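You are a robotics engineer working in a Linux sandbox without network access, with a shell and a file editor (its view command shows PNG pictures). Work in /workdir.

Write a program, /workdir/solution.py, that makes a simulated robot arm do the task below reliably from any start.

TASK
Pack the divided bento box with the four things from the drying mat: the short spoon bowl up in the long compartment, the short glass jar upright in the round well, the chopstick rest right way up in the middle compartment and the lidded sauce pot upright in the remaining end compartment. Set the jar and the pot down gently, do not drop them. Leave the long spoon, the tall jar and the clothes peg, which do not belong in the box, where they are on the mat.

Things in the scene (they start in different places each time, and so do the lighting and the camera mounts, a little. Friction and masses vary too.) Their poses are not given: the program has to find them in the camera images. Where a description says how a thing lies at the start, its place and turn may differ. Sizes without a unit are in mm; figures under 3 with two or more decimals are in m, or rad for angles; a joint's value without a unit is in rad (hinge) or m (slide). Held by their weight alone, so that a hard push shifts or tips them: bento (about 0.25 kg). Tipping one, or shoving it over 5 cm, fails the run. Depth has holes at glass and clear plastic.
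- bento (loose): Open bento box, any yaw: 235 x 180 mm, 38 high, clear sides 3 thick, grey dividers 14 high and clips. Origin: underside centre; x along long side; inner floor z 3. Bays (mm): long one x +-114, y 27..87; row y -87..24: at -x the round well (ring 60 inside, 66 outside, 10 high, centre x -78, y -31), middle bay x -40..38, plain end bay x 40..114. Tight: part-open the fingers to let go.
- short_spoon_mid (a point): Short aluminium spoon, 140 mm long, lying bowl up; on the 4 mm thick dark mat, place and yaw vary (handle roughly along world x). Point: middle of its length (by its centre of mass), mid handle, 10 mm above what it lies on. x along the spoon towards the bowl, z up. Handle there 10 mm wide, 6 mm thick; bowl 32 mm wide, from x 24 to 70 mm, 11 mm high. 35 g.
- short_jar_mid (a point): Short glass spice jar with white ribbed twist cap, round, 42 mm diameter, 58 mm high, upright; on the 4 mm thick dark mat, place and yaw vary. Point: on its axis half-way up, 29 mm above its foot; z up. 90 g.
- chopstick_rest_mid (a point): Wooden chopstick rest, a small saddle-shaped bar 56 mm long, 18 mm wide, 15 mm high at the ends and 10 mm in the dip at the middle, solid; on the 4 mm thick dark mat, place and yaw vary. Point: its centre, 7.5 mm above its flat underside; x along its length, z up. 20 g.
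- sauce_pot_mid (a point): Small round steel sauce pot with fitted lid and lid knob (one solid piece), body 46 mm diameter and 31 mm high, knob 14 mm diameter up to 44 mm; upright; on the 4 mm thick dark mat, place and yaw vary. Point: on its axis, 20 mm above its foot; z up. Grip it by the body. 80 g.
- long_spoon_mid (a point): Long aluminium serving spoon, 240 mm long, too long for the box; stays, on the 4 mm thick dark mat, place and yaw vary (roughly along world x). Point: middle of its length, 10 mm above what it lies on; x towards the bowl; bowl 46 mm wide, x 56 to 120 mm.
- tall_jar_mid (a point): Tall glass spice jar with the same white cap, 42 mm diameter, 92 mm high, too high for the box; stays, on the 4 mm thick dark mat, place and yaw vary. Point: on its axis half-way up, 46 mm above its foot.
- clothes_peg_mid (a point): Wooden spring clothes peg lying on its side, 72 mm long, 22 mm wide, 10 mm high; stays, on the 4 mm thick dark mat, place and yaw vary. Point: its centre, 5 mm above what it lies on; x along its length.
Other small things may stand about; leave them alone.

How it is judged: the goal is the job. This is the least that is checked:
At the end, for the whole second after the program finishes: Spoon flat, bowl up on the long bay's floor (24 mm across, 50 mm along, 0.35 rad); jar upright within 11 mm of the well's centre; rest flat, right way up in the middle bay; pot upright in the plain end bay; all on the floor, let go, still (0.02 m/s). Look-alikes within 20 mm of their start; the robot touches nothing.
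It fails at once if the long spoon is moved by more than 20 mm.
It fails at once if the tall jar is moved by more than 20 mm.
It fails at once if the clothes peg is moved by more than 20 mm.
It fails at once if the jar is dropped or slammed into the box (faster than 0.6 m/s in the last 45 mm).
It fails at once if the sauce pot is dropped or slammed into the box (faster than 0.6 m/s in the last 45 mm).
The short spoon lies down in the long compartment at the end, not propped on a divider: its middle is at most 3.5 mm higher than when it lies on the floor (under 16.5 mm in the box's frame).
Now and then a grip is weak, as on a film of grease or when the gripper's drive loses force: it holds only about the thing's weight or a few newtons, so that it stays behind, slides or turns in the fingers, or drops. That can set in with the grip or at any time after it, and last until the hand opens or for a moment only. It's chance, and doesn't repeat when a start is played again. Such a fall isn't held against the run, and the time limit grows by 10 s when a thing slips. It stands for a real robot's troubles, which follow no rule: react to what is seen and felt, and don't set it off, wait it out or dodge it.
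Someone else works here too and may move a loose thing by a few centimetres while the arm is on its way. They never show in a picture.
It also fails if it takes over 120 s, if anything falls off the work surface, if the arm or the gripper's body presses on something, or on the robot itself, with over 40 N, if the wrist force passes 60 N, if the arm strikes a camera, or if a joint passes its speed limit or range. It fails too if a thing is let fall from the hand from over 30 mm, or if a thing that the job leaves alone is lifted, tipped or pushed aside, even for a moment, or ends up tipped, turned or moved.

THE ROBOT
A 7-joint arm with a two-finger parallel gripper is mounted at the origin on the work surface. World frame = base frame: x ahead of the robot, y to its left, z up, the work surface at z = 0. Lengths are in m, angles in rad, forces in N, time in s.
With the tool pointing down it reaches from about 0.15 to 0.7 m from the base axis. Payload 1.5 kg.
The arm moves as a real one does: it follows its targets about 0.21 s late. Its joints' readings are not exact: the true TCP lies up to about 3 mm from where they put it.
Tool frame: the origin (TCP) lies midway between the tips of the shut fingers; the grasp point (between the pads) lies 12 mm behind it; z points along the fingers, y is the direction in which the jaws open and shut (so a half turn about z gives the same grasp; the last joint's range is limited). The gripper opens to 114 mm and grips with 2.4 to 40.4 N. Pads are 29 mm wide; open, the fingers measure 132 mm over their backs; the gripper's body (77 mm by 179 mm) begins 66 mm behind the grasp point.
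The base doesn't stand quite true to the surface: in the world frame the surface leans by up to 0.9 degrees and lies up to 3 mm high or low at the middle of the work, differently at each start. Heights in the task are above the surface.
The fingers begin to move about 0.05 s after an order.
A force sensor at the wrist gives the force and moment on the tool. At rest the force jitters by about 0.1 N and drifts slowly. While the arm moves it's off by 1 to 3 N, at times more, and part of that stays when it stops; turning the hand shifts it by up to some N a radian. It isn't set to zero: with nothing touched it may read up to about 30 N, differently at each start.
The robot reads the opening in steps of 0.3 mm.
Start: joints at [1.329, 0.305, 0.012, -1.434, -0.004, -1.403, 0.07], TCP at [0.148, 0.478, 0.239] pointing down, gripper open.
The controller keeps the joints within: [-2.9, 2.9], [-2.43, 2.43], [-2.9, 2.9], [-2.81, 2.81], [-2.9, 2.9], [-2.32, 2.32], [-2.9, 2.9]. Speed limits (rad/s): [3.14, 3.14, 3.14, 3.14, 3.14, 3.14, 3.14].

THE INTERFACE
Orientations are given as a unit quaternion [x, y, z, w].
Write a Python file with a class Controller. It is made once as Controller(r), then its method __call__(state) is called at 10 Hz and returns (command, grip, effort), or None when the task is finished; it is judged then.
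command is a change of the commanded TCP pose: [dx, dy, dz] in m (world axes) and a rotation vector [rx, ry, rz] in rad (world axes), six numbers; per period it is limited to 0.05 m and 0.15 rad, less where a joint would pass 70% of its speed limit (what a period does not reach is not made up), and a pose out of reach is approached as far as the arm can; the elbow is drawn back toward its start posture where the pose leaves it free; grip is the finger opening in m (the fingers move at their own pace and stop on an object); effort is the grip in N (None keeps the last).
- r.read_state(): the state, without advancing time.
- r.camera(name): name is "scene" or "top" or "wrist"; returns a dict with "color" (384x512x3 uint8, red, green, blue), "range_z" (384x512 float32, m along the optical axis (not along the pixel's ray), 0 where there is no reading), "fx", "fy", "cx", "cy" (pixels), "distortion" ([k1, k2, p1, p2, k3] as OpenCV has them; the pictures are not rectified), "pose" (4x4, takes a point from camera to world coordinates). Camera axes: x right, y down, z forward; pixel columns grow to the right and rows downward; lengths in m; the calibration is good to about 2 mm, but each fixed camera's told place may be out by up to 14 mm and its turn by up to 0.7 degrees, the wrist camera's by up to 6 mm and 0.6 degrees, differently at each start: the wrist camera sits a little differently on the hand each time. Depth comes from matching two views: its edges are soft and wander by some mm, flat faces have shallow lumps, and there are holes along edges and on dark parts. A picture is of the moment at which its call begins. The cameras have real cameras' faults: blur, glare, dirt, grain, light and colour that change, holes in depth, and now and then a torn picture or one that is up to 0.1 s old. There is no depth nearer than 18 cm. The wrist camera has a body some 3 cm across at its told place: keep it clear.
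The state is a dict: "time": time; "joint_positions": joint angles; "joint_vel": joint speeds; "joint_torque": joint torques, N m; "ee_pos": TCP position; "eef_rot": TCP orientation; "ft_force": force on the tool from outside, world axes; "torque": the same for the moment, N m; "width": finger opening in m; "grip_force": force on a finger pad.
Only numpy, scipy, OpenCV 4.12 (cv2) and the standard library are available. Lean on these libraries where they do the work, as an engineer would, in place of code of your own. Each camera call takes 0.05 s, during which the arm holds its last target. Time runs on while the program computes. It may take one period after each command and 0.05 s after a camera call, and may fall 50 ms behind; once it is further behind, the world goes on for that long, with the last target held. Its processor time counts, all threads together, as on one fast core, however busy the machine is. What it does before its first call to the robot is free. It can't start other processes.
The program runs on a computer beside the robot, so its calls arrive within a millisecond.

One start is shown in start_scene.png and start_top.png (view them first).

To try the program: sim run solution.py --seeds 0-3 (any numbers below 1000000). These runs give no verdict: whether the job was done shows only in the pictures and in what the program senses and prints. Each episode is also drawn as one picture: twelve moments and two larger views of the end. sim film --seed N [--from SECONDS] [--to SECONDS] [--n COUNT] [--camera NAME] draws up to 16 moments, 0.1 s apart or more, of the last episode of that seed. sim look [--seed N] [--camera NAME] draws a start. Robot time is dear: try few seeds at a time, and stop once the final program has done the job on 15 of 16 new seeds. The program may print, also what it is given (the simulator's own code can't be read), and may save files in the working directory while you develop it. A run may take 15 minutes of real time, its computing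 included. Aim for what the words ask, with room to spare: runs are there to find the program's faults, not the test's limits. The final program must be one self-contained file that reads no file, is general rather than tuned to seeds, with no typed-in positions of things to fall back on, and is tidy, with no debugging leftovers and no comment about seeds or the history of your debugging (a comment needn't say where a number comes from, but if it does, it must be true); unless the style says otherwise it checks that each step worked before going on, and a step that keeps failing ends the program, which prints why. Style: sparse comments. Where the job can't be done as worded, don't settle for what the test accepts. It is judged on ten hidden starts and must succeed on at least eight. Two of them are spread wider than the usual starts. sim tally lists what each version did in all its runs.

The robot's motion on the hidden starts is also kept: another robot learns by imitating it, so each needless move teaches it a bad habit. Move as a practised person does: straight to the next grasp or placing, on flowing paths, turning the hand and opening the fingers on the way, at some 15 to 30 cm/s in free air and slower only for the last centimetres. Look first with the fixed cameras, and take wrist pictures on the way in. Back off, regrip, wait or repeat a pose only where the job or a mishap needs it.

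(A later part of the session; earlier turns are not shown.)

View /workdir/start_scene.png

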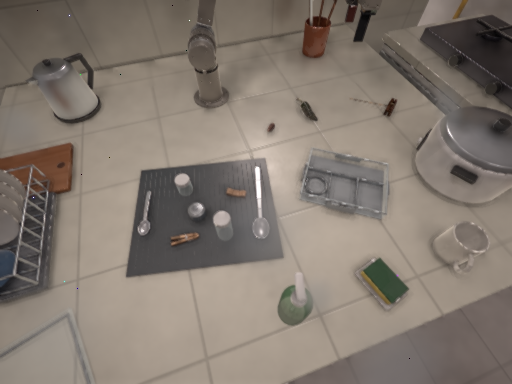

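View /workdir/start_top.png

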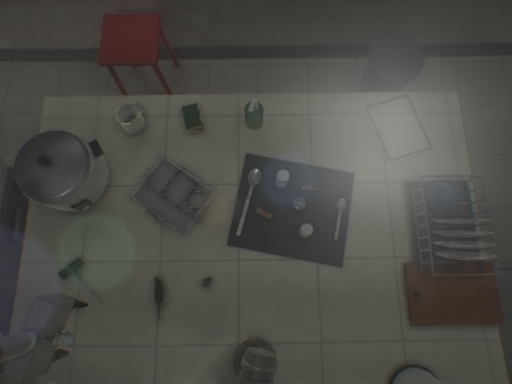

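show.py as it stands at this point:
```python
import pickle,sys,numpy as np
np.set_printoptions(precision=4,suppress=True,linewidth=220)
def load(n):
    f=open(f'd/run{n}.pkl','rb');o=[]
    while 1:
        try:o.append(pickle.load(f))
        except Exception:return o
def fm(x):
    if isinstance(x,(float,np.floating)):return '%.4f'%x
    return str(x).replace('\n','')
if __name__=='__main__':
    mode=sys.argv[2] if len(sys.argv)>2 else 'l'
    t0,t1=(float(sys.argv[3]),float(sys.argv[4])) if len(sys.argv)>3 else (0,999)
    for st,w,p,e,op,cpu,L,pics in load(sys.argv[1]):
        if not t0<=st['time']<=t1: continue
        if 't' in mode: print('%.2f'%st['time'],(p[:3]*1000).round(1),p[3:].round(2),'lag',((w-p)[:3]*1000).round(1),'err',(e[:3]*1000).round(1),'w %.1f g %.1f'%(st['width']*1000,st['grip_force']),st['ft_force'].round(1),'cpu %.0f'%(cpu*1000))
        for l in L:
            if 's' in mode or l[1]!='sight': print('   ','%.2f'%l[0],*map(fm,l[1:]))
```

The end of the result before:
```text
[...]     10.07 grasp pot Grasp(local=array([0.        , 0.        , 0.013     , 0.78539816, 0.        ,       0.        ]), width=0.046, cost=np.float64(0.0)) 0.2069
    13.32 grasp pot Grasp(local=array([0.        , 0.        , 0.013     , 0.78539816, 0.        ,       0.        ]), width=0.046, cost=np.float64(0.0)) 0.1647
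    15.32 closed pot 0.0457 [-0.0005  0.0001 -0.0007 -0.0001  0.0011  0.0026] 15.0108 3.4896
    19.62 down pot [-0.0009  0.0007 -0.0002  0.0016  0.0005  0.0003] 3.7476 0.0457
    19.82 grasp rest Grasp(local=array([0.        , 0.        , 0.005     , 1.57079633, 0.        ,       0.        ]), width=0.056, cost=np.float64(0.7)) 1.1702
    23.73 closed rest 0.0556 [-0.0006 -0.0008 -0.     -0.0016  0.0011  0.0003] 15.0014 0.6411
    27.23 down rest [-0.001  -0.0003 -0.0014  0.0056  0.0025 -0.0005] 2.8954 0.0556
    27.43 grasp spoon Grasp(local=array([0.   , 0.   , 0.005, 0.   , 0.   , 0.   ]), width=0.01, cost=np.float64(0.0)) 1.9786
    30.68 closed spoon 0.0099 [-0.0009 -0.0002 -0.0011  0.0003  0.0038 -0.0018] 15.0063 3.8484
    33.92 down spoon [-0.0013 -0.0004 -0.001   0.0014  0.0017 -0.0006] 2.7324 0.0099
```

View /workdir/pics/film_40_1.png

```bash
cd /workdir; python3 show.py 0 ts 1.4 4.4 | cut -c1-150; python3 show.py 0 ts 7 8.7| cut -c1-150;python3 show.py 2 ts 6 9| cut -c1-150; python3 show.py 3 ts 11.5 14.2| cut -c1-150;  python3 show.py 1 ts 27 33| cut -c1-150
```

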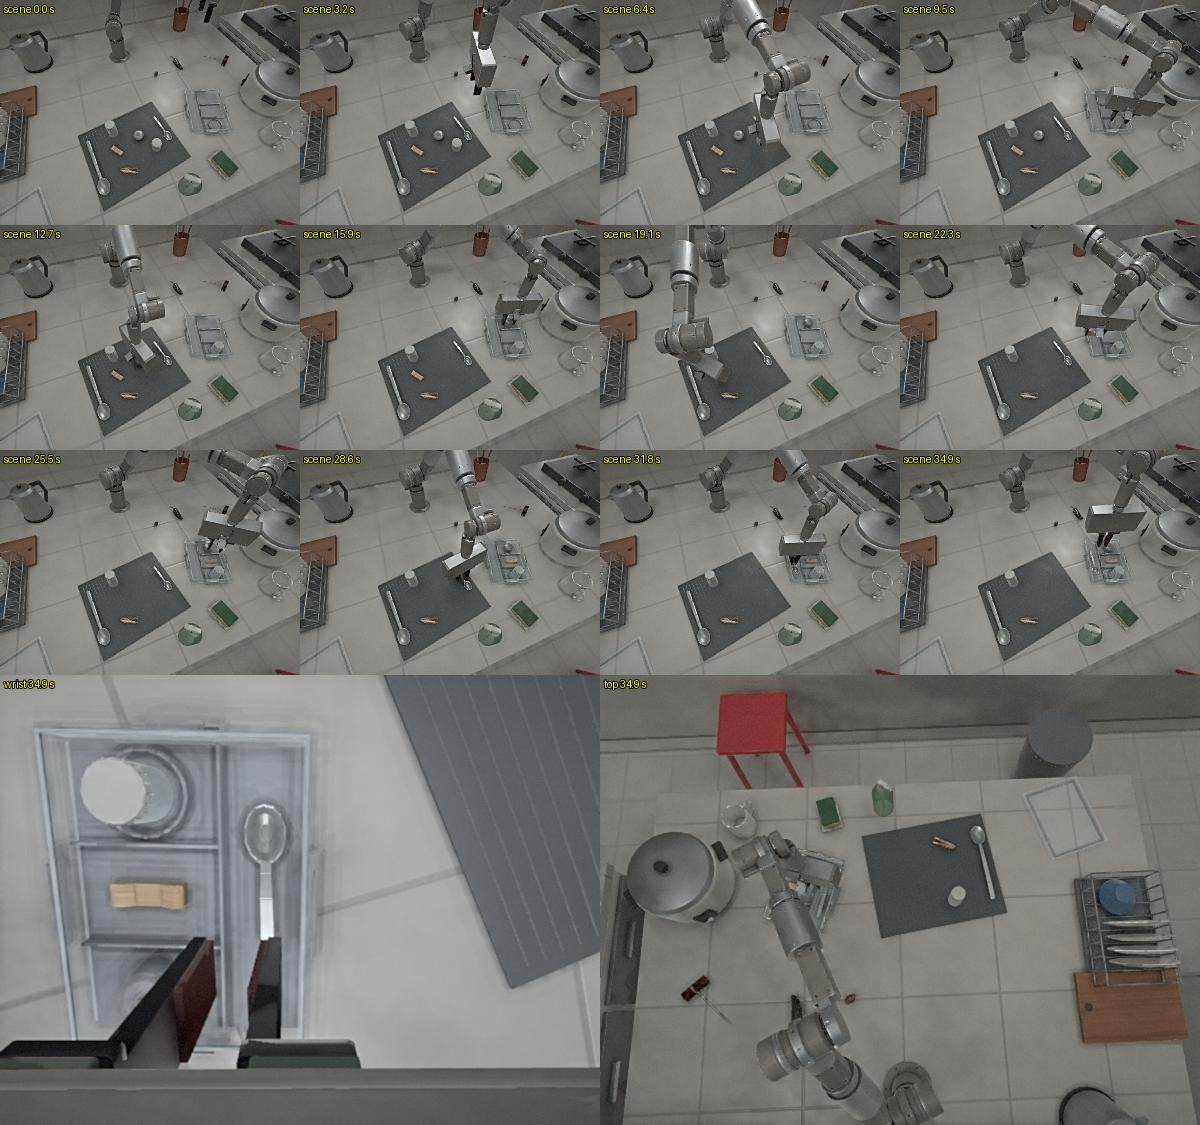

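```text
1.49 [236.9 401.1 193.9] [ 1.17  0.   -0.  ] lag [ 56.6 -51.5 -27.1] err [ 2.9 -0.2  1. ] w 71.4 g 0.0 [  8.   14.6 -23.3] cpu 2
1.59 [256.2 384.2 185.4] [ 1.15 -0.   -0.  ] lag [ 62.5 -56.3 -27.5] err [ 3.2 -0.3  1. ] w 70.1 g 0.0 [  7.4  14.7 -23.2] cpu 23
    1.64 sight jar [0.3419 0.312 ] 0.0000 0.9240 0.9713 0.0581 0.0070
1.74 [284.7 359.4 176.1] [ 1.12 -0.   -0.  ] lag [ 50.3 -44.9 -21.5] err [ 3.8 -0.6  1.5] w 70.1 g 0.0 [  8.9  13.7 -23.4] cpu 117
    1.74 sight long spoon [0.4645 0.4142] -0.0237 0.6178 0.7759 0.0103 0.0071
    1.74 sight peg [0.4521 0.2629] 1.1443 0.6771 0.9940 0.0084 0.0054
    1.74 sight rest [0.3724 0.2351] 1.0808 0.9111 0.9962 0.0145 0.0060
    1.79 sight jar [0.3428 0.3122] 0.0000 0.7783 0.8338 0.0581 0.0074
    1.79 grasp jar Grasp(local=array([0.        , 0.        , 0.029     , 1.04719755, 0.        ,       0.        ]), width=0.042, cost=np.float64(0.0
    1.79 path [0.3423 0.3121 0.0362 1.0472 0.     0.    ] 0.0000 0.5954 0.5100 1.8411 [0.1579 0.1582 0.1582 0.0542]
    1.84 sight jar [0.3427 0.3116] 0.0000 0.5592 0.6304 0.0582 0.0076
1.94 [313.8 333.1 165.2] [ 1.08 -0.   -0.  ] lag [ 28.2 -22.8  -9.2] err [ 4.6 -1.1  2.2] w 70.1 g 0.0 [  9.5  13.1 -23.6] cpu 69
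    1.94 sight long spoon [0.464  0.4142] -0.0264 0.5762 0.7044 0.0102 0.0077
    1.94 sight peg [0.452  0.2614] 1.1304 0.5921 0.9970 0.0080 0.0060
    1.94 sight rest [0.3734 0.2358] 1.0890 0.9278 0.9923 0.0142 0.0064
    1.99 sight jar [0.343  0.3118] 0.0000 0.8508 0.8968 0.0583 0.0078
2.09 [326.4 323.  159.2] [ 1.07 -0.   -0.  ] lag [ 16.8 -12.1  -0.9] err [ 4.6 -0.9  2.5] w 70.1 g 0.0 [  8.3  13.8 -23.7] cpu 97
    2.09 sight long spoon [0.4603 0.4143] -0.0183 0.4841 0.5862 0.0106 0.0080
    2.09 sight peg [0.4518 0.2607] 1.1289 0.6045 0.9850 0.0075 0.0063
    2.09 sight rest [0.3732 0.235 ] 1.1096 0.8990 0.9732 0.0147 0.0068
    2.14 sight jar [0.3432 0.312 ] 0.0000 0.6332 0.6648 0.0581 0.0082
2.24 [336.5 312.4 155.6] [ 1.06  0.   -0.  ] lag [ 6.4 -0.5 -0.2] err [ 4.5 -1.5  2.1] w 70.1 g 0.0 [  9.7  12.5 -23.5] cpu 88
    2.24 sight long spoon [0.4621 0.4143] -0.0061 0.4483 0.5123 0.0107 0.0083
    2.24 sight peg [0.4525 0.2614] 1.1280 0.5623 0.9730 0.0072 0.0064
    2.24 sight rest [0.3738 0.2351] 1.1371 0.8145 0.8966 0.0145 0.0068
    2.29 sight jar [0.3422 0.3108] 0.0000 0.7682 0.8080 0.0581 0.0082
2.39 [340.7 310.7 156.1] [ 1.05  0.   -0.  ] lag [  2.2   0.8 -18.5] err [ 4.3 -1.7  1.7] w 70.1 g 0.0 [  8.4  13.6 -23.9] cpu 69
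    2.39 sight long spoon [0.4612 0.414 ] -0.0211 0.4319 0.4975 0.0099 0.0084
    2.39 sight peg [0.4528 0.2612] 1.1398 0.5081 0.9489 0.0077 0.0065
    2.39 sight rest [0.375  0.2359] 1.1164 0.5046 0.6092 0.0141 0.0068
    2.44 sight jar [0.3429 0.3109] 0.0000 0.7770 0.8195 0.0581 0.0083
2.54 [341.6 311.8 155.5] [1.05 0.   0.  ] lag [  1.3  -0.6 -44.5] err [ 4.  -1.5  1.6] w 70.1 g 0.0 [  7.8  13.4 -23.3] cpu 95
    2.54 sight long spoon [0.4615 0.4141] -0.0062 0.4195 0.4828 0.0096 0.0085
    2.54 sight peg [0.4526 0.2609] 1.1418 0.5483 0.9489 0.0078 0.0065
    2.54 sight rest [0.374  0.2373] 1.0561 0.3605 0.4406 0.0137 0.0069
    2.59 sight jar [0.3434 0.3109] 0.0000 0.8057 0.8424 0.0582 0.0083
2.69 [343.4 316.1 146.2] [ 1.05 -0.01 -0.  ] lag [ -0.4  -5.1 -63.4] err [ 4.3 -0.1  1.9] w 70.1 g 0.0 [  8.7  14.2 -22.6] cpu 92
    2.69 sight long spoon [0.4603 0.4129] -0.0232 0.4702 0.5480 0.0100 0.0087
    2.69 sight peg [0.4525 0.2611] 1.1398 0.6090 0.9880 0.0088 0.0066
    2.69 sight rest [0.3738 0.2366] 1.0776 0.3332 0.3985 0.0138 0.0069
    2.74 sight jar [0.3433 0.3107] 0.0000 0.9123 0.9312 0.0581 0.0084
2.84 [343.  315.2 124.8] [ 1.05 -0.   -0.  ] lag [  0.2  -4.3 -64. ] err [4.3 0.4 1.9] w 70.1 g 0.0 [  8.3  13.5 -22.8] cpu 90
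    2.84 sight long spoon [0.4598 0.4142] -0.0027 0.4827 0.5493 0.0102 0.0086
    2.84 sight peg [0.4526 0.2608] 1.1658 0.4833 0.9279 0.0078 0.0066
    2.84 sight rest [0.3733 0.2358] 1.0819 0.1979 0.2299 0.0138 0.0070
    2.89 sight jar [0.3436 0.3101] 0.0000 0.8043 0.8309 0.0583 0.0083
2.99 [342.9 314.2  98.7] [ 1.05 -0.   -0.  ] lag [  0.4  -3.4 -46. ] err [4.3 0.7 1.8] w 70.1 g 0.0 [  8.1  12.7 -23.2] cpu 56
    2.99 sight long spoon [0.4614 0.4141] -0.0055 0.4700 0.5148 0.0101 0.0087
    2.99 sight peg [0.4532 0.2613] 1.1402 0.5509 0.9610 0.0078 0.0066
    2.99 sight rest [0.3738 0.236 ] 1.0561 0.1860 0.2261 0.0134 0.0072
3.09 [343.3 313.8  81.6] [ 1.05 -0.   -0.  ] lag [  0.   -3.  -34.5] err [4.3 1.  1.8] w 70.1 g 0.0 [  8.5  14.8 -23.5] cpu 2
3.19 [343.1 313.   67. ] [ 1.05 -0.   -0.  ] lag [  0.2  -2.2 -24.2] err [4.3 1.2 1.8] w 70.1 g 0.0 [  8.3  13.2 -23.7] cpu 2
3.29 [343.  312.2  56.9] [ 1.05  0.   -0.  ] lag [  0.3  -1.4 -17. ] err [4.2 1.4 1.8] w 70.1 g 0.0 [  8.5  13.7 -23.9] cpu 2
3.39 [343.  311.1  49.8] [1.05 0.   0.  ] lag [  0.4  -0.4 -11.7] err [4.1 1.4 1.9] w 70.1 g 0.0 [  8.1  13.6 -23.4] cpu 2
3.49 [343.  310.3  44.9] [1.05 0.   0.  ] lag [ 0.3  0.4 -7.6] err [4.1 1.1 1.9] w 70.1 g 0.0 [  8.4  14.  -23.8] cpu 2
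3.59 [343.  309.9  41.6] [1.05 0.   0.  ] lag [ 0.4  0.9 -4.3] err [4.  0.8 2. ] w 70.1 g 0.0 [  8.3  13.9 -23.6] cpu 2
3.69 [343.  309.7  39.5] [1.05 0.   0.  ] lag [ 0.3  1.  -2.2] err [3.9 0.6 2. ] w 70.1 g 0.0 [  8.4  13.6 -23.6] cpu 1
3.79 [343.2 309.7  38.3] [1.05 0.   0.  ] lag [ 0.2  1.  -1. ] err [3.9 0.4 2.1] w 67.4 g 0.0 [  8.4  13.6 -23.5] cpu 1
3.89 [343.3 309.8  37.8] [1.05 0.   0.  ] lag [ 0.1  0.9 -0.5] err [3.9 0.2 2.1] w 57.9 g 0.0 [  8.4  13.7 -23.6] cpu 1
3.99 [343.3 310.   37.5] [1.05 0.   0.  ] lag [ 0.1  0.7 -0.2] err [3.9 0.2 2.1] w 46.7 g 0.0 [  8.4  13.9 -23.4] cpu 1
4.09 [343.4 310.1  37.5] [ 1.05  0.   -0.  ] lag [-0.1  0.7 -0.2] err [3.9 0.2 2.1] w 41.8 g 15.0 [  8.3  13.7 -22.2] cpu 1
4.19 [343.4 310.1  37.4] [ 1.05  0.   -0.  ] lag [-0.   0.7  5.2] err [ 3.9 -0.   2.2] w 41.8 g 15.0 [  8.3  13.5 -21. ] cpu 6
    4.19 closed jar 0.0418 [ 0.     -0.0007  0.0001 -0.0009  0.0016 -0.0001] 14.9964 2.4300
    4.19 path [ 0.6607 -0.2576  0.0331  0.3662  0.      0.    ] 0.1328 3.3875 2.9375 4.1375 [0.0373 0.1254 0.1254 0.0511]
4.29 [343.4 310.1  37.4] [ 1.05  0.   -0.  ] lag [ 0.4 -0.  19. ] err [ 3.9 -0.2  2.2] w 41.8 g 15.0 [  8.3  13.6 -19.8] cpu 1
4.39 [343.3 310.1  37.5] [1.05 0.   0.  ] lag [ 2.5 -3.7 37.5] err [ 3.9 -0.3  1.6] w 41.8 g 15.0 [  9.2  14.4 -25.5] cpu 2
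7.04 [ 614.9 -180.1  127.3] [ 0.46 -0.   -0.  ] lag [ 35.  -53.4  -4.5] err [ 4.4 -2.3  3.4] w 41.8 g 15.0 [ 10.7  11.1 -24.3] cpu 77
    7.09 sight box [ 0.5907 -0.2943] 3.2674 0.7636 0.6149 0.7158 -0.0018
7.19 [ 628.  -205.9  127.1] [ 0.43 -0.   -0.  ] lag [ 30.3 -40.3 -19.8] err [ 4.1 -2.9  3.7] w 41.8 g 15.0 [ 11.3  10.8 -24. ] cpu 63
    7.24 sight box [ 0.5906 -0.2943] 3.2651 0.6962 0.5135 0.6995 -0.0014
7.34 [ 640.8 -225.4  125.1] [ 0.41 -0.   -0.  ] lag [ 22.2 -27.8 -41.4] err [ 3.9 -3.4  3.8] w 41.8 g 15.0 [ 12.4  10.6 -24.2] cpu 85
    7.39 sight box [ 0.5907 -0.2944] 3.2643 0.5883 0.2804 0.6776 -0.0013
7.49 [ 650.6 -240.5  115.1] [ 0.4 -0.  -0. ] lag [ 13.3 -13.7 -54.2] err [ 3.5 -3.8  3.9] w 41.8 g 15.0 [ 10.7  11.5 -23.4] cpu 86
    7.54 sight box [ 0.5906 -0.2946] 3.2645 0.4631 0.1385 0.5847 -0.0008
7.64 [ 657.9 -248.4   94.9] [0.39 0.   0.  ] lag [  6.2  -5.8 -47.8] err [ 3.3 -3.8  3.7] w 41.8 g 15.0 [ 10.9  10.8 -24.7] cpu 83
    7.69 sight box [ 0.5911 -0.2946] 3.2613 0.3966 0.0676 0.4317 -0.0003
7.79 [ 664.2 -250.7   73.6] [ 0.39 -0.   -0.  ] lag [ -0.1  -3.4 -34.3] err [ 3.7 -3.4  3.6] w 41.8 g 15.0 [ 11.2  11.7 -24.4] cpu 64
    7.84 sight box [ 0.5917 -0.2956] 3.2673 0.3793 0.0405 0.3661 -0.0010
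7.94 [ 665.3 -249.5   55.2] [ 0.39 -0.    0.  ] lag [ -1.1  -4.6 -19.5] err [ 4.1 -2.3  3.3] w 41.8 g 15.0 [ 10.7  11.6 -24.5] cpu 1
8.04 [ 666.2 -247.8   46.7] [ 0.39 -0.    0.  ] lag [ -1.9  -6.3 -13.3] err [ 4.6 -0.9  2.9] w 41.8 g 15.0 [ 10.9  11.4 -24.9] cpu 2
8.14 [ 665.9 -248.7   40.5] [ 0.39 -0.    0.  ] lag [-1.6 -5.4 -8.3] err [4.9 0.2 2.7] w 41.8 g 15.0 [ 10.8  11.1 -24.7] cpu 2
8.24 [ 664.7 -250.9   36.3] [0.39 0.   0.  ] lag [-0.4 -3.2 -4.4] err [4.8 0.5 2.4] w 41.8 g 15.0 [ 11.1  11.3 -24.5] cpu 2
8.34 [ 664.1 -252.    35.9] [0.38 0.   0.  ] lag [ 0.1 -2.   1. ] err [4.8 0.5 2.4] w 41.8 g 15.0 [ 11.6  12.2 -16.7] cpu 1
    8.34 down jar [-0.0001  0.002   0.0041  0.      0.0008  0.0025] 7.3726 0.0418
8.44 [ 664.7 -253.7   33.7] [ 0.38 -0.   -0.  ] lag [-0.4 -0.4  3.2] err [4.8 0.5 2.4] w 44.1 g 0.0 [ 10.5  10.5 -24.2] cpu 2
8.54 [ 661.5 -254.7   32.9] [0.38 0.01 0.  ] lag [2.7 0.6 9.4] err [3.7 0.1 2. ] w 51.3 g 0.0 [ 10.3  11.4 -22.8] cpu 11
    8.54 grasp pot Grasp(local=array([0.        , 0.        , 0.013     , 0.26179939, 0.        ,       0.        ]), width=0.046, cost=np.float64(0.0
    8.54 path [0.5574 0.3161 0.017  0.2618 0.     0.    ] 0.1514 3.0517 2.6017 3.9978 [0.0369 0.148  0.148  0.035 ]
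8.64 [ 662.4 -255.6   32.5] [0.38 0.   0.  ] lag [ 1.7  2.  23.6] err [ 3.4 -0.4  0.9] w 52.6 g 0.0 [ 10.9  10.5 -23. ] cpu 2
6.03 [539.5   0.7 127. ] [ 0.93 -0.   -0.  ] lag [-18.1 -83.9  -2. ] err [ 2.3 -0.2  2. ] w 41.8 g 15.0 [ -1.   -5.2 -20. ] cpu 3
6.12 [534.  -27.7 126.9] [ 0.92 -0.   -0.  ] lag [-16.9 -78.7  -2. ] err [ 2.4 -0.4  2.1] w 41.8 g 15.0 [ -0.7  -5.6 -20.5] cpu 2
6.22 [528.6 -55.  126.8] [ 0.9 -0.  -0. ] lag [-16.7 -79.6 -12.4] err [ 2.5 -0.5  2.2] w 41.8 g 15.0 [ -1.1  -5.8 -20.9] cpu 87
    6.28 sight box [ 0.461 -0.228] 3.7190 0.2207 0.0000 0.1858 0.0037
6.38 [521.1 -92.6 126.4] [ 0.87 -0.   -0.  ] lag [-11.6 -54.5 -18.4] err [ 2.6 -1.1  2.3] w 41.8 g 15.0 [ -0.9  -5.8 -21.1] cpu 90
    6.42 sight box [ 0.4778 -0.2381] 3.7261 0.4001 0.2061 0.3607 0.0019
6.53 [ 515.8 -120.7  123.4] [ 0.86 -0.   -0.01] lag [ -7.6 -33.7 -13.7] err [ 2.7 -1.5  3. ] w 41.8 g 15.0 [  0.   -6.5 -20.9] cpu 2
6.62 [ 512.7 -134.4  118.2] [ 0.85 -0.   -0.01] lag [ -5.1 -23.3  -2.6] err [ 2.7 -1.8  3.5] w 41.8 g 15.0 [ -1.2  -6.8 -21. ] cpu 1
6.72 [ 509.8 -144.2  113.7] [ 0.85 -0.   -0.  ] lag [ -2.4 -14.3   8.3] err [ 2.6 -1.9  3.9] w 41.8 g 15.0 [ -0.3  -5.3 -21.6] cpu 1
6.83 [ 507.3 -150.6  112.6] [ 0.84 -0.   -0.  ] lag [ 0.1 -8.  12.4] err [ 2.1 -1.7  3.7] w 41.8 g 15.0 [  0.   -6.  -20.7] cpu 1
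6.92 [ 503.8 -152.5  113.8] [0.84 0.   0.01] lag [ 7.8 -9.1 10.4] err [ 0.8 -0.8  2.8] w 41.8 g 15.0 [ -0.8  -5.8 -20.3] cpu 191
    6.97 sight box [ 0.4777 -0.2402] 3.7273 0.4860 0.1757 0.5519 0.0004
    6.97 path [ 0.5257 -0.1703  0.0337  0.8469  0.      0.    ] 0.0153 0.4465 0.0865 1.2865 [0.125  0.1262 0.1262 0.0517]
    7.03 sight box [ 0.4774 -0.2399] 3.7235 0.5016 0.1655 0.5956 0.0007
7.12 [ 507.3 -154.6  118.6] [0.85 0.   0.01] lag [ 13.4 -13.2  -9.8] err [1.3 0.2 1.4] w 41.8 g 15.0 [ -0.6  -5.8 -20.7] cpu 91
    7.17 sight box [ 0.4776 -0.2401] 3.7249 0.4895 0.1453 0.5519 0.0007
7.28 [ 511.2 -154.8  122.2] [ 0.85 -0.    0.  ] lag [ 14.4 -16.3 -37. ] err [1.9 1.8 1.4] w 41.8 g 15.0 [ -0.7  -6.1 -20. ] cpu 90
    7.33 sight box [ 0.4776 -0.24  ] 3.7236 0.4690 0.1047 0.5082 0.0019
7.42 [ 518.3 -162.4  116.9] [ 0.85 -0.   -0.  ] lag [  7.4  -8.7 -54.6] err [2.3 1.8 2. ] w 41.8 g 15.0 [ -1.1  -6.6 -20.3] cpu 92
    7.47 sight box [ 0.4777 -0.24  ] 3.7234 0.4117 0.0878 0.4426 0.0011
7.58 [ 525.1 -168.8   99. ] [ 0.85 -0.   -0.01] lag [  0.6  -2.3 -50.6] err [2.8 1.6 2.3] w 41.8 g 15.0 [ -0.2  -6.  -19.7] cpu 87
    7.62 sight box [ 0.478  -0.2401] 3.7219 0.3612 0.0405 0.4044 0.0005
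7.72 [ 528.3 -171.9   76.8] [ 0.84 -0.   -0.01] lag [ -2.6   0.7 -36.2] err [3.3 1.3 2.5] w 41.8 g 15.0 [ -1.   -6.4 -21.7] cpu 84
    7.78 sight box [ 0.478  -0.2398] 3.7244 0.3316 0.0338 0.3607 -0.0004
7.88 [ 526.2 -171.8   58. ] [ 0.84 -0.   -0.  ] lag [ -0.5   0.6 -20.9] err [3.3 1.2 2.4] w 41.8 g 15.0 [ -1.3  -6.2 -20.8] cpu 2
7.97 [ 525.9 -171.7   49.3] [ 0.84 -0.   -0.  ] lag [ -0.2   0.5 -14.5] err [3.3 1.1 2.2] w 41.8 g 15.0 [ -1.2  -5.9 -20.6] cpu 2
8.07 [ 525.5 -171.4   42.8] [ 0.84 -0.    0.  ] lag [ 0.2  0.2 -9.2] err [3.2 1.1 2.1] w 41.8 g 15.0 [ -1.2  -5.5 -20.4] cpu 2
8.18 [ 525.2 -171.2   38.5] [0.84 0.   0.  ] lag [ 0.5  0.1 -5.3] err [3.  1.1 2.1] w 41.8 g 15.0 [ -0.9  -6.  -20.8] cpu 2
8.28 [ 525.1 -171.2   35.9] [0.84 0.   0.  ] lag [ 0.5  0.  -3.7] err [2.9 1.2 2.1] w 41.8 g 15.0 [ -1.   -5.9 -20.9] cpu 2
8.38 [ 525.1 -171.2   34.5] [0.84 0.   0.  ] lag [ 0.6 -0.  -3.2] err [2.8 1.2 2.1] w 41.8 g 15.0 [ -1.   -5.7 -20.9] cpu 1
8.47 [ 525.3 -171.2   33.4] [0.84 0.   0.  ] lag [ 0.4  0.  -3.2] err [2.7 1.1 2.1] w 41.8 g 15.0 [ -0.4  -6.  -20.6] cpu 2
8.57 [ 525.4 -171.2   32.5] [0.84 0.   0.  ] lag [ 0.3 -0.  -3.2] err [2.6 1.2 2.2] w 41.8 g 15.0 [ -0.4  -5.6 -19.7] cpu 1
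8.68 [ 525.4 -171.2   32.4] [0.84 0.   0.  ] lag [ 0.3 -0.   1. ] err [2.6 1.2 2.2] w 41.8 g 15.0 [ -0.9  -5.3 -15.9] cpu 2
    8.68 down jar [-0.0003  0.     -0.0008 -0.0005  0.0006  0.0008] 4.4389 0.0418
8.78 [ 526.3 -171.5   31.2] [ 0.84 -0.   -0.  ] lag [-0.7  0.3  2.2] err [2.6 1.2 2.2] w 44.1 g 0.0 [ -0.9  -6.2 -20.4] cpu 1
8.88 [ 526.2 -171.4   30.6] [ 0.84 -0.   -0.  ] lag [-0.5  0.2  7.9] err [2.8 1.1 2. ] w 51.3 g 0.0 [ -0.7  -6.  -19.9] cpu 13
    8.88 grasp pot Grasp(local=array([0.        , 0.        , 0.013     , 1.30899694, 0.        ,       0.        ]), width=0.046, cost=np.float64(0.0
    8.88 path [0.5131 0.0558 0.017  1.309  0.     0.    ] 0.1562 1.5523 1.1023 2.4984 [0.0334 0.148  0.148  0.035 ]
8.97 [ 525.2 -171.3   30.5] [0.84 0.   0.  ] lag [ 0.4  0.7 21.6] err [2.6 1.1 1.3] w 52.6 g 0.0 [ -0.6  -5.9 -20. ] cpu 2
11.57 [421.3  27.5 149.7] [ 0.79 -0.   -0.  ] lag [ 13.9 -92.5  -1.7] err [1.1 1.2 1.7] w 74.0 g 0.0 [6.6 0.2 0.7] cpu 1
11.68 [426.5  -1.2 149.9] [ 0.79 -0.01 -0.  ] lag [ 13.6 -93.   -1.9] err [1.2 1.2 1.8] w 74.0 g 0.0 [ 7.  -0.8  0.5] cpu 1
11.78 [431.5 -30.3 149.9] [ 0.79 -0.01 -0.  ] lag [ 13.4 -92.4  -1.9] err [1.3 1.3 1.9] w 74.0 g 0.0 [ 6.5 -0.8 -0.2] cpu 1
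11.88 [436.5 -59.4 149.8] [ 0.79 -0.   -0.  ] lag [ 13.  -90.8  -1.8] err [1.4 1.3 2. ] w 74.0 g 0.0 [7.7 0.2 0.2] cpu 2
11.97 [441.4 -88.3 149.8] [ 0.79 -0.   -0.  ] lag [ 12.4 -88.1  -1.8] err [1.6 1.4 2.1] w 74.0 g 0.0 [ 6.9  0.1 -0.7] cpu 2
12.07 [ 446.3 -116.6  149.8] [ 0.79 -0.   -0.  ] lag [ 11.7 -84.4  -1.8] err [1.7 1.5 2.2] w 74.0 g 0.0 [ 7.1 -1.  -0.3] cpu 2
12.18 [ 450.9 -144.1  149.8] [ 0.79 -0.   -0.  ] lag [ 10.9 -79.5  -1.8] err [1.8 1.6 2.3] w 74.0 g 0.0 [ 6.9 -0.5  0.9] cpu 3
12.28 [ 454.6 -171.5  149.9] [ 0.79 -0.   -0.  ] lag [ 12.2 -81.4  -1.9] err [1.9 1.6 2.4] w 74.0 g 0.0 [ 6.3 -0.5  1.3] cpu 21
    12.32 sight pot [ 0.4749 -0.2939] 0.0000 0.7784 0.8100 0.0344 0.0023
12.43 [ 458.  -208.4  149.9] [ 0.78  0.   -0.  ] lag [ 12.6 -67.5  -6.9] err [1.8 1.2 2.7] w 74.0 g 0.0 [ 6.3 -1.9 -0.1] cpu 70
    12.43 sight tall jar [ 0.5809 -0.2611] 0.0000 0.8870 0.9599 0.0913 0.0036
    12.43 sight long spoon [ 0.4711 -0.3537] -0.1740 0.4011 0.4865 0.0099 0.0020
    12.47 sight pot [ 0.475  -0.2954] 0.0000 0.4276 0.4656 0.0343 0.0023
12.57 [ 463.9 -235.2  149.5] [ 0.78 -0.   -0.  ] lag [  9.3 -56.4 -25.2] err [1.8 1.3 2.9] w 74.0 g 0.0 [ 6.9 -0.4  0. ] cpu 57
    12.57 sight tall jar [ 0.5809 -0.2622] 0.0000 0.8635 0.9799 0.0911 0.0037
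    12.57 sight long spoon [ 0.4715 -0.355 ] -0.1520 0.4367 0.5283 0.0101 0.0021
    12.62 sight pot [ 0.4744 -0.2952] 0.0000 0.2318 0.2922 0.0323 0.0023
12.72 [ 468.6 -260.8  146.3] [ 0.78 -0.   -0.  ] lag [  5.5 -36.  -29.7] err [1.9 1.4 3. ] w 74.0 g 0.0 [7.4 0.9 1.1] cpu 56
    12.72 sight tall jar [ 0.5805 -0.2626] 0.0000 0.8524 0.9656 0.0912 0.0036
    12.72 sight long spoon [ 0.4714 -0.3558] -0.1623 0.3893 0.4754 0.0099 0.0019
    12.78 sight pot [ 0.4741 -0.2959] 0.0000 0.5201 0.5606 0.0340 0.0023
12.88 [ 470.3 -282.   133.4] [ 0.78  0.   -0.  ] lag [  4.1 -16.7 -12.1] err [1.6 1.2 3. ] w 74.0 g 0.0 [ 6.7 -1.1  0.1] cpu 37
    12.88 sight tall jar [ 0.5801 -0.263 ] 0.0000 0.8498 0.9255 0.0912 0.0037
    12.88 sight long spoon [ 0.4712 -0.3547] -0.1661 0.3373 0.4076 0.0096 0.0021
12.97 [ 471.9 -289.6  124.9] [ 0.78 -0.    0.  ] lag [ 2.5 -9.2  7.2] err [1.5 1.  2.9] w 74.0 g 0.0 [ 7.6 -0.1 -0.3] cpu 1
13.07 [ 472.8 -294.4  121.2] [ 0.78 -0.    0.  ] lag [ 1.6 -4.5 21.8] err [1.3 1.1 2.7] w 74.0 g 0.0 [ 6.8 -0.9 -0.2] cpu 2
13.18 [ 473.7 -297.4  124.3] [ 0.78 -0.    0.  ] lag [ 0.7 -1.5 23.7] err [1.3 0.9 2.5] w 74.0 g 0.0 [ 7.  -0.4  0.3] cpu 2
13.28 [ 474.  -298.1  129.5] [0.78 0.   0.01] lag [ 0.2 -0.  15.9] err [1.2 1.  1.8] w 74.0 g 0.0 [ 6.6 -1.2 -0.3] cpu 50
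    13.32 sight pot [ 0.474  -0.2973] 0.0000 0.9144 0.9406 0.0343 0.0023
    13.32 grasp pot Grasp(local=array([0.        , 0.        , 0.013     , 0.78539816, 0.        ,       0.        ]), width=0.046, cost=np.float64(0.
    13.32 path [ 0.4745 -0.2956  0.0153  0.7854  0.      0.    ] 0.0183 0.3183 0.1016 1.4977 [0.148  0.1463 0.1463 0.0333]
    13.38 sight pot [ 0.4739 -0.2969] 0.0000 0.9140 0.9382 0.0342 0.0023
13.47 [ 475.8 -297.6  142.8] [0.79 0.   0.  ] lag [ -1.6   1.1 -10.7] err [1.8 1.4 1.3] w 74.0 g 0.0 [ 7.3 -0.7  0.5] cpu 71
    13.47 sight tall jar [ 0.5799 -0.264 ] 0.0000 0.8342 0.8797 0.0913 0.0035
    13.47 sight long spoon [ 0.4707 -0.3554] -0.1722 0.3512 0.4803 0.0084 0.0019
    13.53 sight pot [ 0.4735 -0.2968] 0.0000 0.9047 0.9501 0.0343 0.0023
13.62 [ 475.9 -297.9  145.4] [ 0.79 -0.   -0.  ] lag [ -2.    1.2 -37.3] err [2.2 1.5 1.5] w 74.0 g 0.0 [ 6.8 -0.8  0.2] cpu 76
    13.62 sight tall jar [ 0.5801 -0.2639] 0.0000 0.8458 0.8940 0.0913 0.0037
    13.62 sight long spoon [ 0.4705 -0.3555] -0.1682 0.3731 0.4754 0.0087 0.0019
    13.68 sight pot [ 0.4736 -0.2967] 0.0000 0.9083 0.9359 0.0343 0.0024
13.78 [ 475.6 -297.9  140.1] [ 0.78 -0.   -0.01] lag [ -1.9   1.2 -60.5] err [2.5 1.2 2.3] w 74.0 g 0.0 [ 6.9 -0.7  1.5] cpu 74
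    13.78 sight tall jar [ 0.58   -0.2639] 0.0000 0.8571 0.8940 0.0913 0.0037
    13.78 sight long spoon [ 0.4705 -0.3562] -0.1582 0.3777 0.4778 0.0086 0.0020
    13.82 sight pot [ 0.4735 -0.2971] 0.0000 0.9112 0.9454 0.0343 0.0024
13.93 [ 474.1 -297.8  122.9] [ 0.78 -0.   -0.01] lag [ -0.4   0.9 -69.8] err [2.4 1.  2.8] w 74.0 g 0.0 [ 6.9 -0.3  0.3] cpu 66
    13.93 sight tall jar [ 0.5801 -0.264 ] 0.0000 0.8519 0.8968 0.0914 0.0036
    13.93 sight long spoon [ 0.4706 -0.3562] -0.1596 0.3594 0.4631 0.0087 0.0020
    13.97 sight pot [ 0.4737 -0.2973] 0.0000 0.9174 0.9359 0.0342 0.0023
14.07 [ 474.3 -298.5   97. ] [ 0.78 -0.   -0.01] lag [ -0.6   1.4 -62.4] err [2.4 0.7 3. ] w 74.0 g 0.0 [ 5.4 -0.3  1.2] cpu 50
    14.07 sight tall jar [ 0.5792 -0.2639] 0.0000 0.2037 0.2063 0.0911 0.0034
    14.07 sight long spoon [ 0.4709 -0.3552] -0.1720 0.3276 0.4458 0.0085 0.0019
    14.12 sight pot [ 0.4742 -0.2974] 0.0000 0.9293 0.9311 0.0342 0.0020
27.02 [596.7 120.1 131.9] [ 0.86 -0.06  0.  ] lag [  0.1 -35.3  -0.8] err [ 4.6 -0.2  5.7] w 38.2 g 0.0 [  0.6 -13.3  -5.6] cpu 55
    27.07 sight spoon [0.598  0.0513] 0.2037 0.5298 0.6451 0.0102 0.0029
27.18 [597.  107.2 133.4] [ 0.73 -0.05  0.  ] lag [  0.3 -33.4  -2.1] err [4.6 0.3 6.2] w 38.2 g 0.0 [  0.3 -13.5  -6.3] cpu 38
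    27.23 sight spoon [0.598  0.0515] 0.2030 0.5330 0.6282 0.0103 0.0030
27.32 [596.2  94.4 134.8] [ 0.61 -0.04  0.  ] lag [  1.4 -29.9  -3.5] err [4.5 0.7 7. ] w 38.2 g 0.0 [  0.  -14.4  -5.6] cpu 47
    27.38 sight spoon [0.5984 0.0513] 0.2044 0.5094 0.6113 0.0101 0.0029
27.48 [594.9  81.9 133.4] [ 0.49 -0.03  0.  ] lag [  3.  -24.3 -10. ] err [3.9 0.9 7.3] w 38.2 g 0.0 [ -1.1 -13.7  -6.5] cpu 35
    27.52 sight spoon [0.5983 0.0516] 0.1945 0.4821 0.5915 0.0101 0.0028
27.62 [595.5  71.2 132.8] [ 0.39 -0.02  0.  ] lag [  2.6 -18.1 -30.9] err [3.5 1.  7.5] w 38.2 g 0.0 [ -0.6 -13.8  -5.6] cpu 38
    27.68 sight spoon [0.5975 0.0523] 0.1943 0.4985 0.6028 0.0104 0.0029
27.77 [596.4  62.7 127.9] [ 0.31 -0.01  0.  ] lag [  1.8 -11.1 -54. ] err [3.3 1.1 7.7] w 38.2 g 0.0 [ -2.3 -13.9  -5.6] cpu 37
    27.82 sight spoon [0.5983 0.0518] 0.1949 0.5331 0.6479 0.0104 0.0029
27.93 [601.7  56.3 114.3] [ 0.25 -0.02 -0.  ] lag [ -3.5  -4.5 -67.6] err [4.3 1.1 8.2] w 38.2 g 0.0 [ -1.9 -13.9  -4.7] cpu 46
    27.98 sight spoon [0.5984 0.0518] 0.1926 0.4813 0.5634 0.0101 0.0030
28.07 [600.8  50.7  88.3] [ 0.21 -0.01 -0.  ] lag [ -2.5   1.  -60.7] err [4.6 0.6 8. ] w 38.2 g 0.0 [ -1.1 -13.5  -5.8] cpu 51
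    28.12 sight spoon [0.5977 0.0519] 0.1941 0.4315 0.5127 0.0106 0.0029
28.23 [599.9  48.5  61.4] [ 0.2 -0.  -0. ] lag [ -1.6   3.3 -40.5] err [4.8 0.1 7.8] w 38.2 g 0.0 [ -1.1 -13.1  -5.4] cpu 2
28.32 [599.7  49.1  45.5] [ 0.2  0.  -0. ] lag [ -1.4   2.7 -29.6] err [ 4.9 -0.2  7.6] w 38.2 g 0.0 [ -1.2 -14.3  -6.1] cpu 1
28.43 [599.2  49.8  31.8] [ 0.19  0.   -0.  ] lag [ -0.9   2.1 -19.6] err [ 5.  -0.5  7.3] w 38.2 g 0.0 [ -1.6 -14.2  -6.1] cpu 2
28.52 [598.5  50.5  21.4] [ 0.2  0.  -0. ] lag [ -0.2   1.4 -11.7] err [ 5.  -0.7  6.5] w 38.2 g 0.0 [ -1.2 -13.9  -5.6] cpu 2
28.62 [597.9  51.2  14.3] [ 0.2  0.  -0. ] lag [ 0.3  0.6 -5.9] err [ 4.9 -0.7  5.5] w 38.2 g 0.0 [ -1.8 -13.9  -6.4] cpu 2
28.73 [597.5  52.    9.6] [ 0.2  0.  -0. ] lag [ 0.7 -0.2 -1.7] err [ 4.6 -0.5  4.6] w 38.2 g 0.0 [ -1.9 -13.6  -5.9] cpu 2
28.82 [597.3  52.8   7.1] [ 0.2  0.  -0. ] lag [ 0.9 -0.9  0.8] err [ 4.4 -0.2  3.8] w 38.2 g 0.0 [ -1.6 -13.5  -6. ] cpu 2
28.93 [597.2  53.5   5.4] [ 0.2  0.  -0. ] lag [ 1.1 -1.6  2.5] err [4.1 0.3 3. ] w 38.2 g 0.0 [ -1.8 -13.6  -5.8] cpu 1
29.02 [596.9  53.8   3.9] [ 0.2   0.01 -0.  ] lag [ 1.4 -2.   4. ] err [3.8 0.8 1.9] w 35.5 g 0.0 [ -1.3 -13.3  -5.9] cpu 1
29.12 [596.6  53.9   3.6] [0.2  0.01 0.  ] lag [ 1.7 -2.   4.3] err [3.4 1.3 0.9] w 25.7 g 0.6 [ -1.7 -11.8  -5. ] cpu 1
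29.23 [597.2  51.2   4.3] [ 0.2   0.01 -0.  ] lag [1.1 0.6 3.6] err [3.4 1.3 0.9] w 14.5 g 0.0 [ -2.2 -13.4  -6.4] cpu 1
29.32 [597.8  49.3   5.9] [ 0.19  0.   -0.  ] lag [0.5 2.6 2. ] err [3.4 1.3 0.9] w 9.9 g 15.0 [ -2.1 -14.   -6.6] cpu 1
29.43 [598.4  47.9   7.4] [ 0.19  0.   -0.  ] lag [-0.2  4.   6. ] err [ 3.5 -0.4  0.8] w 9.9 g 15.0 [ -1.7 -13.5  -6.3] cpu 7
    29.43 closed spoon 0.0099 [ 0.0002 -0.004  -0.0005 -0.0047  0.0004 -0.0013] 14.9987 -0.7487
    29.43 path [ 0.571   0.2406  0.0071 -0.3107  0.      0.    ] 0.1406 1.4192 0.9692 2.1692 [0.0079 0.1068 0.1068 0.0251]
29.52 [598.6  48.1   8.4] [ 0.19 -0.   -0.  ] lag [-0.5  5.  19. ] err [ 3.6 -1.3  1.1] w 9.9 g 15.0 [ -1.7 -13.6  -6.8] cpu 2
29.62 [598.7  49.8  10.7] [ 0.19 -0.   -0.  ] lag [-1.6 10.1 35.8] err [ 3.7 -1.3  1.4] w 9.9 g 15.0 [ -1.2 -13.7  -6.9] cpu 2
29.73 [597.5  51.5  16.9] [ 0.19 -0.   -0.  ] lag [-2.1 20.5 50.6] err [ 3.5 -1.2  1.4] w 9.9 g 15.0 [ -1.4 -13.1  -7.3] cpu 2
29.82 [595.4  53.9  30. ] [ 0.18  0.01 -0.  ] lag [-2.3 34.3 56.8] err [ 3.1 -1.3  1.5] w 9.9 g 15.0 [ -1.7 -14.1  -6.9] cpu 2
29.93 [595.6  61.1  47.6] [ 0.16  0.   -0.  ] lag [-5.3 46.3 53.4] err [ 3.  -1.4  1.7] w 9.9 g 15.0 [ -1.1 -14.6  -6.2] cpu 2
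30.02 [595.2  73.2  66.4] [ 0.13 -0.   -0.  ] lag [-8.  55.4 40.3] err [ 3.1 -1.4  1.8] w 9.9 g 15.0 [ -0.9 -13.9  -6.4] cpu 2
30.12 [593.5  89.9  83.4] [ 0.1 -0.   0. ] lag [-9.5 60.8 23.3] err [ 3.1 -1.2  1.8] w 9.9 g 15.0 [ -1.6 -13.3  -6.3] cpu 2
30.23 [591.1 109.1  95.8] [ 0.05 -0.    0.  ] lag [-10.2  63.4  10.9] err [ 3.2 -1.   1.9] w 9.9 g 15.0 [ -2.  -13.6  -5.8] cpu 3
30.32 [588.1 129.4 102.3] [-0. -0.  0.] lag [-11.5  73.1   1.3] err [ 3.2 -0.7  1.9] w 9.9 g 15.0 [ -1.3 -13.4  -6.1] cpu 62
    30.38 sight box [0.5885 0.2924] 2.8299 0.5107 0.2095 0.6503 -0.0003
30.48 [582.9 161.2 107.6] [-0.08 -0.    0.  ] lag [ -9.8  63.7 -22. ] err [ 3.2 -0.   2.2] w 9.9 g 15.0 [ -1.4 -13.5  -6. ] cpu 59
    30.52 sight box [0.5881 0.2934] 2.8336 0.5667 0.5473 0.5683 0.0003
30.62 [578.2 189.9 108.7] [-0.16 -0.    0.  ] lag [ -7.1  47.9 -49.4] err [3.1 0.5 2.8] w 9.9 g 15.0 [ -2.3 -12.9  -5. ] cpu 57
    30.68 sight box [0.5881 0.2932] 2.8370 0.4758 0.6622 0.3552 -0.0008
30.77 [574.3 214.9  97.6] [-0.22 -0.    0.01] lag [ -3.3  24.2 -62.7] err [2.9 1.1 3.3] w 9.9 g 15.0 [ -4.9 -12.1  -5.9] cpu 59
    30.82 sight box [0.5886 0.2901] 2.8571 0.5161 0.5642 0.2623 -0.0008
30.93 [576.  233.3  78.4] [-0.27 -0.01  0.01] lag [ -4.6   4.6 -56.7] err [3.5 1.7 4.1] w 9.9 g 15.0 [ -2.4 -12.   -6.6] cpu 92
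    30.98 sight box [0.5885 0.291 ] 2.8452 0.4507 0.4426 0.2295 -0.0008
31.07 [573.3 237.7  54.2] [-0.3  -0.01  0.  ] lag [ -1.6  -0.5 -39.9] err [3.8 1.9 4.8] w 9.9 g 15.0 [ -2.8 -12.5  -6.7] cpu 83
    31.12 sight box [0.5881 0.2914] 2.8501 0.3896 0.4223 0.2678 -0.0006
31.23 [572.9 239.2  32.9] [-0.3 -0.   0. ] lag [ -0.9  -2.3 -21.8] err [4.  2.1 4.9] w 9.9 g 15.0 [ -3.1 -11.9  -6.3] cpu 2
31.32 [571.9 237.6  22.7] [-0.3 -0.  -0. ] lag [  0.2  -1.  -13.8] err [4.  2.  4.5] w 9.9 g 15.0 [ -3.4 -12.1  -6.6] cpu 2
31.43 [571.5 236.   15.2] [-0.3  0.  -0. ] lag [ 0.6  0.6 -7.3] err [3.8 1.5 4. ] w 9.9 g 15.0 [ -3.3 -12.7  -5.8] cpu 2
31.52 [571.8 235.1  10.5] [-0.3  0.  -0. ] lag [ 0.4  1.4 -2.9] err [3.8 0.9 3.4] w 9.9 g 15.0 [ -2.9 -12.1  -6.9] cpu 2
31.62 [572.  234.7   8. ] [-0.3  0.  -0. ] lag [ 0.1  1.8 -1.4] err [3.9 0.5 2.9] w 9.9 g 15.0 [ -3.  -12.5  -6.7] cpu 1
31.73 [572.2 234.8   6.9] [-0.29  0.   -0.  ] lag [-0.1  1.7 -1.2] err [3.9 0.1 2.6] w 9.9 g 15.0 [ -3.2 -12.6  -6.1] cpu 1
31.82 [572.1 235.1   5.8] [-0.29  0.   -0.  ] lag [-0.   1.4 -1.2] err [ 3.9 -0.1  2.2] w 9.9 g 15.0 [ -3.2 -12.4  -6.2] cpu 1
31.93 [572.  235.5   4.8] [-0.29  0.   -0.  ] lag [ 0.2  1.  -1.2] err [ 3.9 -0.2  1.8] w 9.9 g 15.0 [ -3.  -12.6  -6.6] cpu 1
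32.02 [571.9 235.8   4.1] [-0.29  0.   -0.  ] lag [ 0.3  0.7 -1.4] err [ 3.8 -0.3  1.4] w 9.9 g 15.0 [ -3.2 -12.4  -4.8] cpu 1
32.12 [571.9 235.8   3.9] [-0.29  0.   -0.  ] lag [0.2 0.7 1. ] err [ 3.8 -0.3  1.4] w 9.9 g 15.0 [ -4.3 -12.8   0.3] cpu 1
    32.12 down spoon [-0.0003 -0.0006 -0.0037 -0.0008  0.0018 -0.0026] 6.3073 0.0099
32.23 [573.5 236.7   2.7] [-0.29 -0.    0.  ] lag [-1.3 -0.2  2.2] err [ 3.8 -0.3  1.4] w 12.2 g 6.5 [ -1.5 -11.8   1.3] cpu 1
32.33 [574.2 238.1   2.9] [-0.29 -0.    0.  ] lag [-2.1 -1.6  6.1] err [4.6 0.3 1.1] w 19.4 g 0.3 [ -2.4 -11.4  -5. ] cpu 2
32.42 [572.5 237.    2.9] [-0.29 -0.    0.  ] lag [-0.4 -0.5 17.4] err [4.5 0.3 0.6] w 20.7 g 0.0 [ -2.8 -11.5  -6.4] cpu 1
32.52 [570.7 235.5   4.9] [-0.29  0.   -0.  ] lag [ 1.4  1.  31.9] err [ 3.8 -0.3  0.5] w 20.7 g 0.0 [ -2.8 -12.6  -6.4] cpu 1
32.62 [569.2 234.6  10.6] [-0.29  0.01 -0.01] lag [ 2.9  1.9 46.3] err [ 3.1 -0.7  0.4] w 20.7 g 0.0 [ -3.  -12.5  -6.9] cpu 1
32.73 [568.1 234.2  22.3] [-0.29  0.01 -0.01] lag [ 4.   2.3 56.4] err [ 2.5 -1.   0.5] w 20.7 g 0.0 [ -3.6 -13.1  -6.1] cpu 1
32.83 [571.1 235.7  39.2] [-0.29  0.   -0.  ] lag [ 1.   0.7 61.1] err [ 2.6 -1.   0.8] w 20.7 g 0.0 [ -2.7 -12.7  -6.4] cpu 1
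32.92 [573.1 236.8  58.4] [-0.29 -0.    0.  ] lag [-1.  -0.3 61.7] err [ 2.7 -0.9  1. ] w 20.7 g 0.0 [ -2.7 -12.1  -5.7] cpu 1
```

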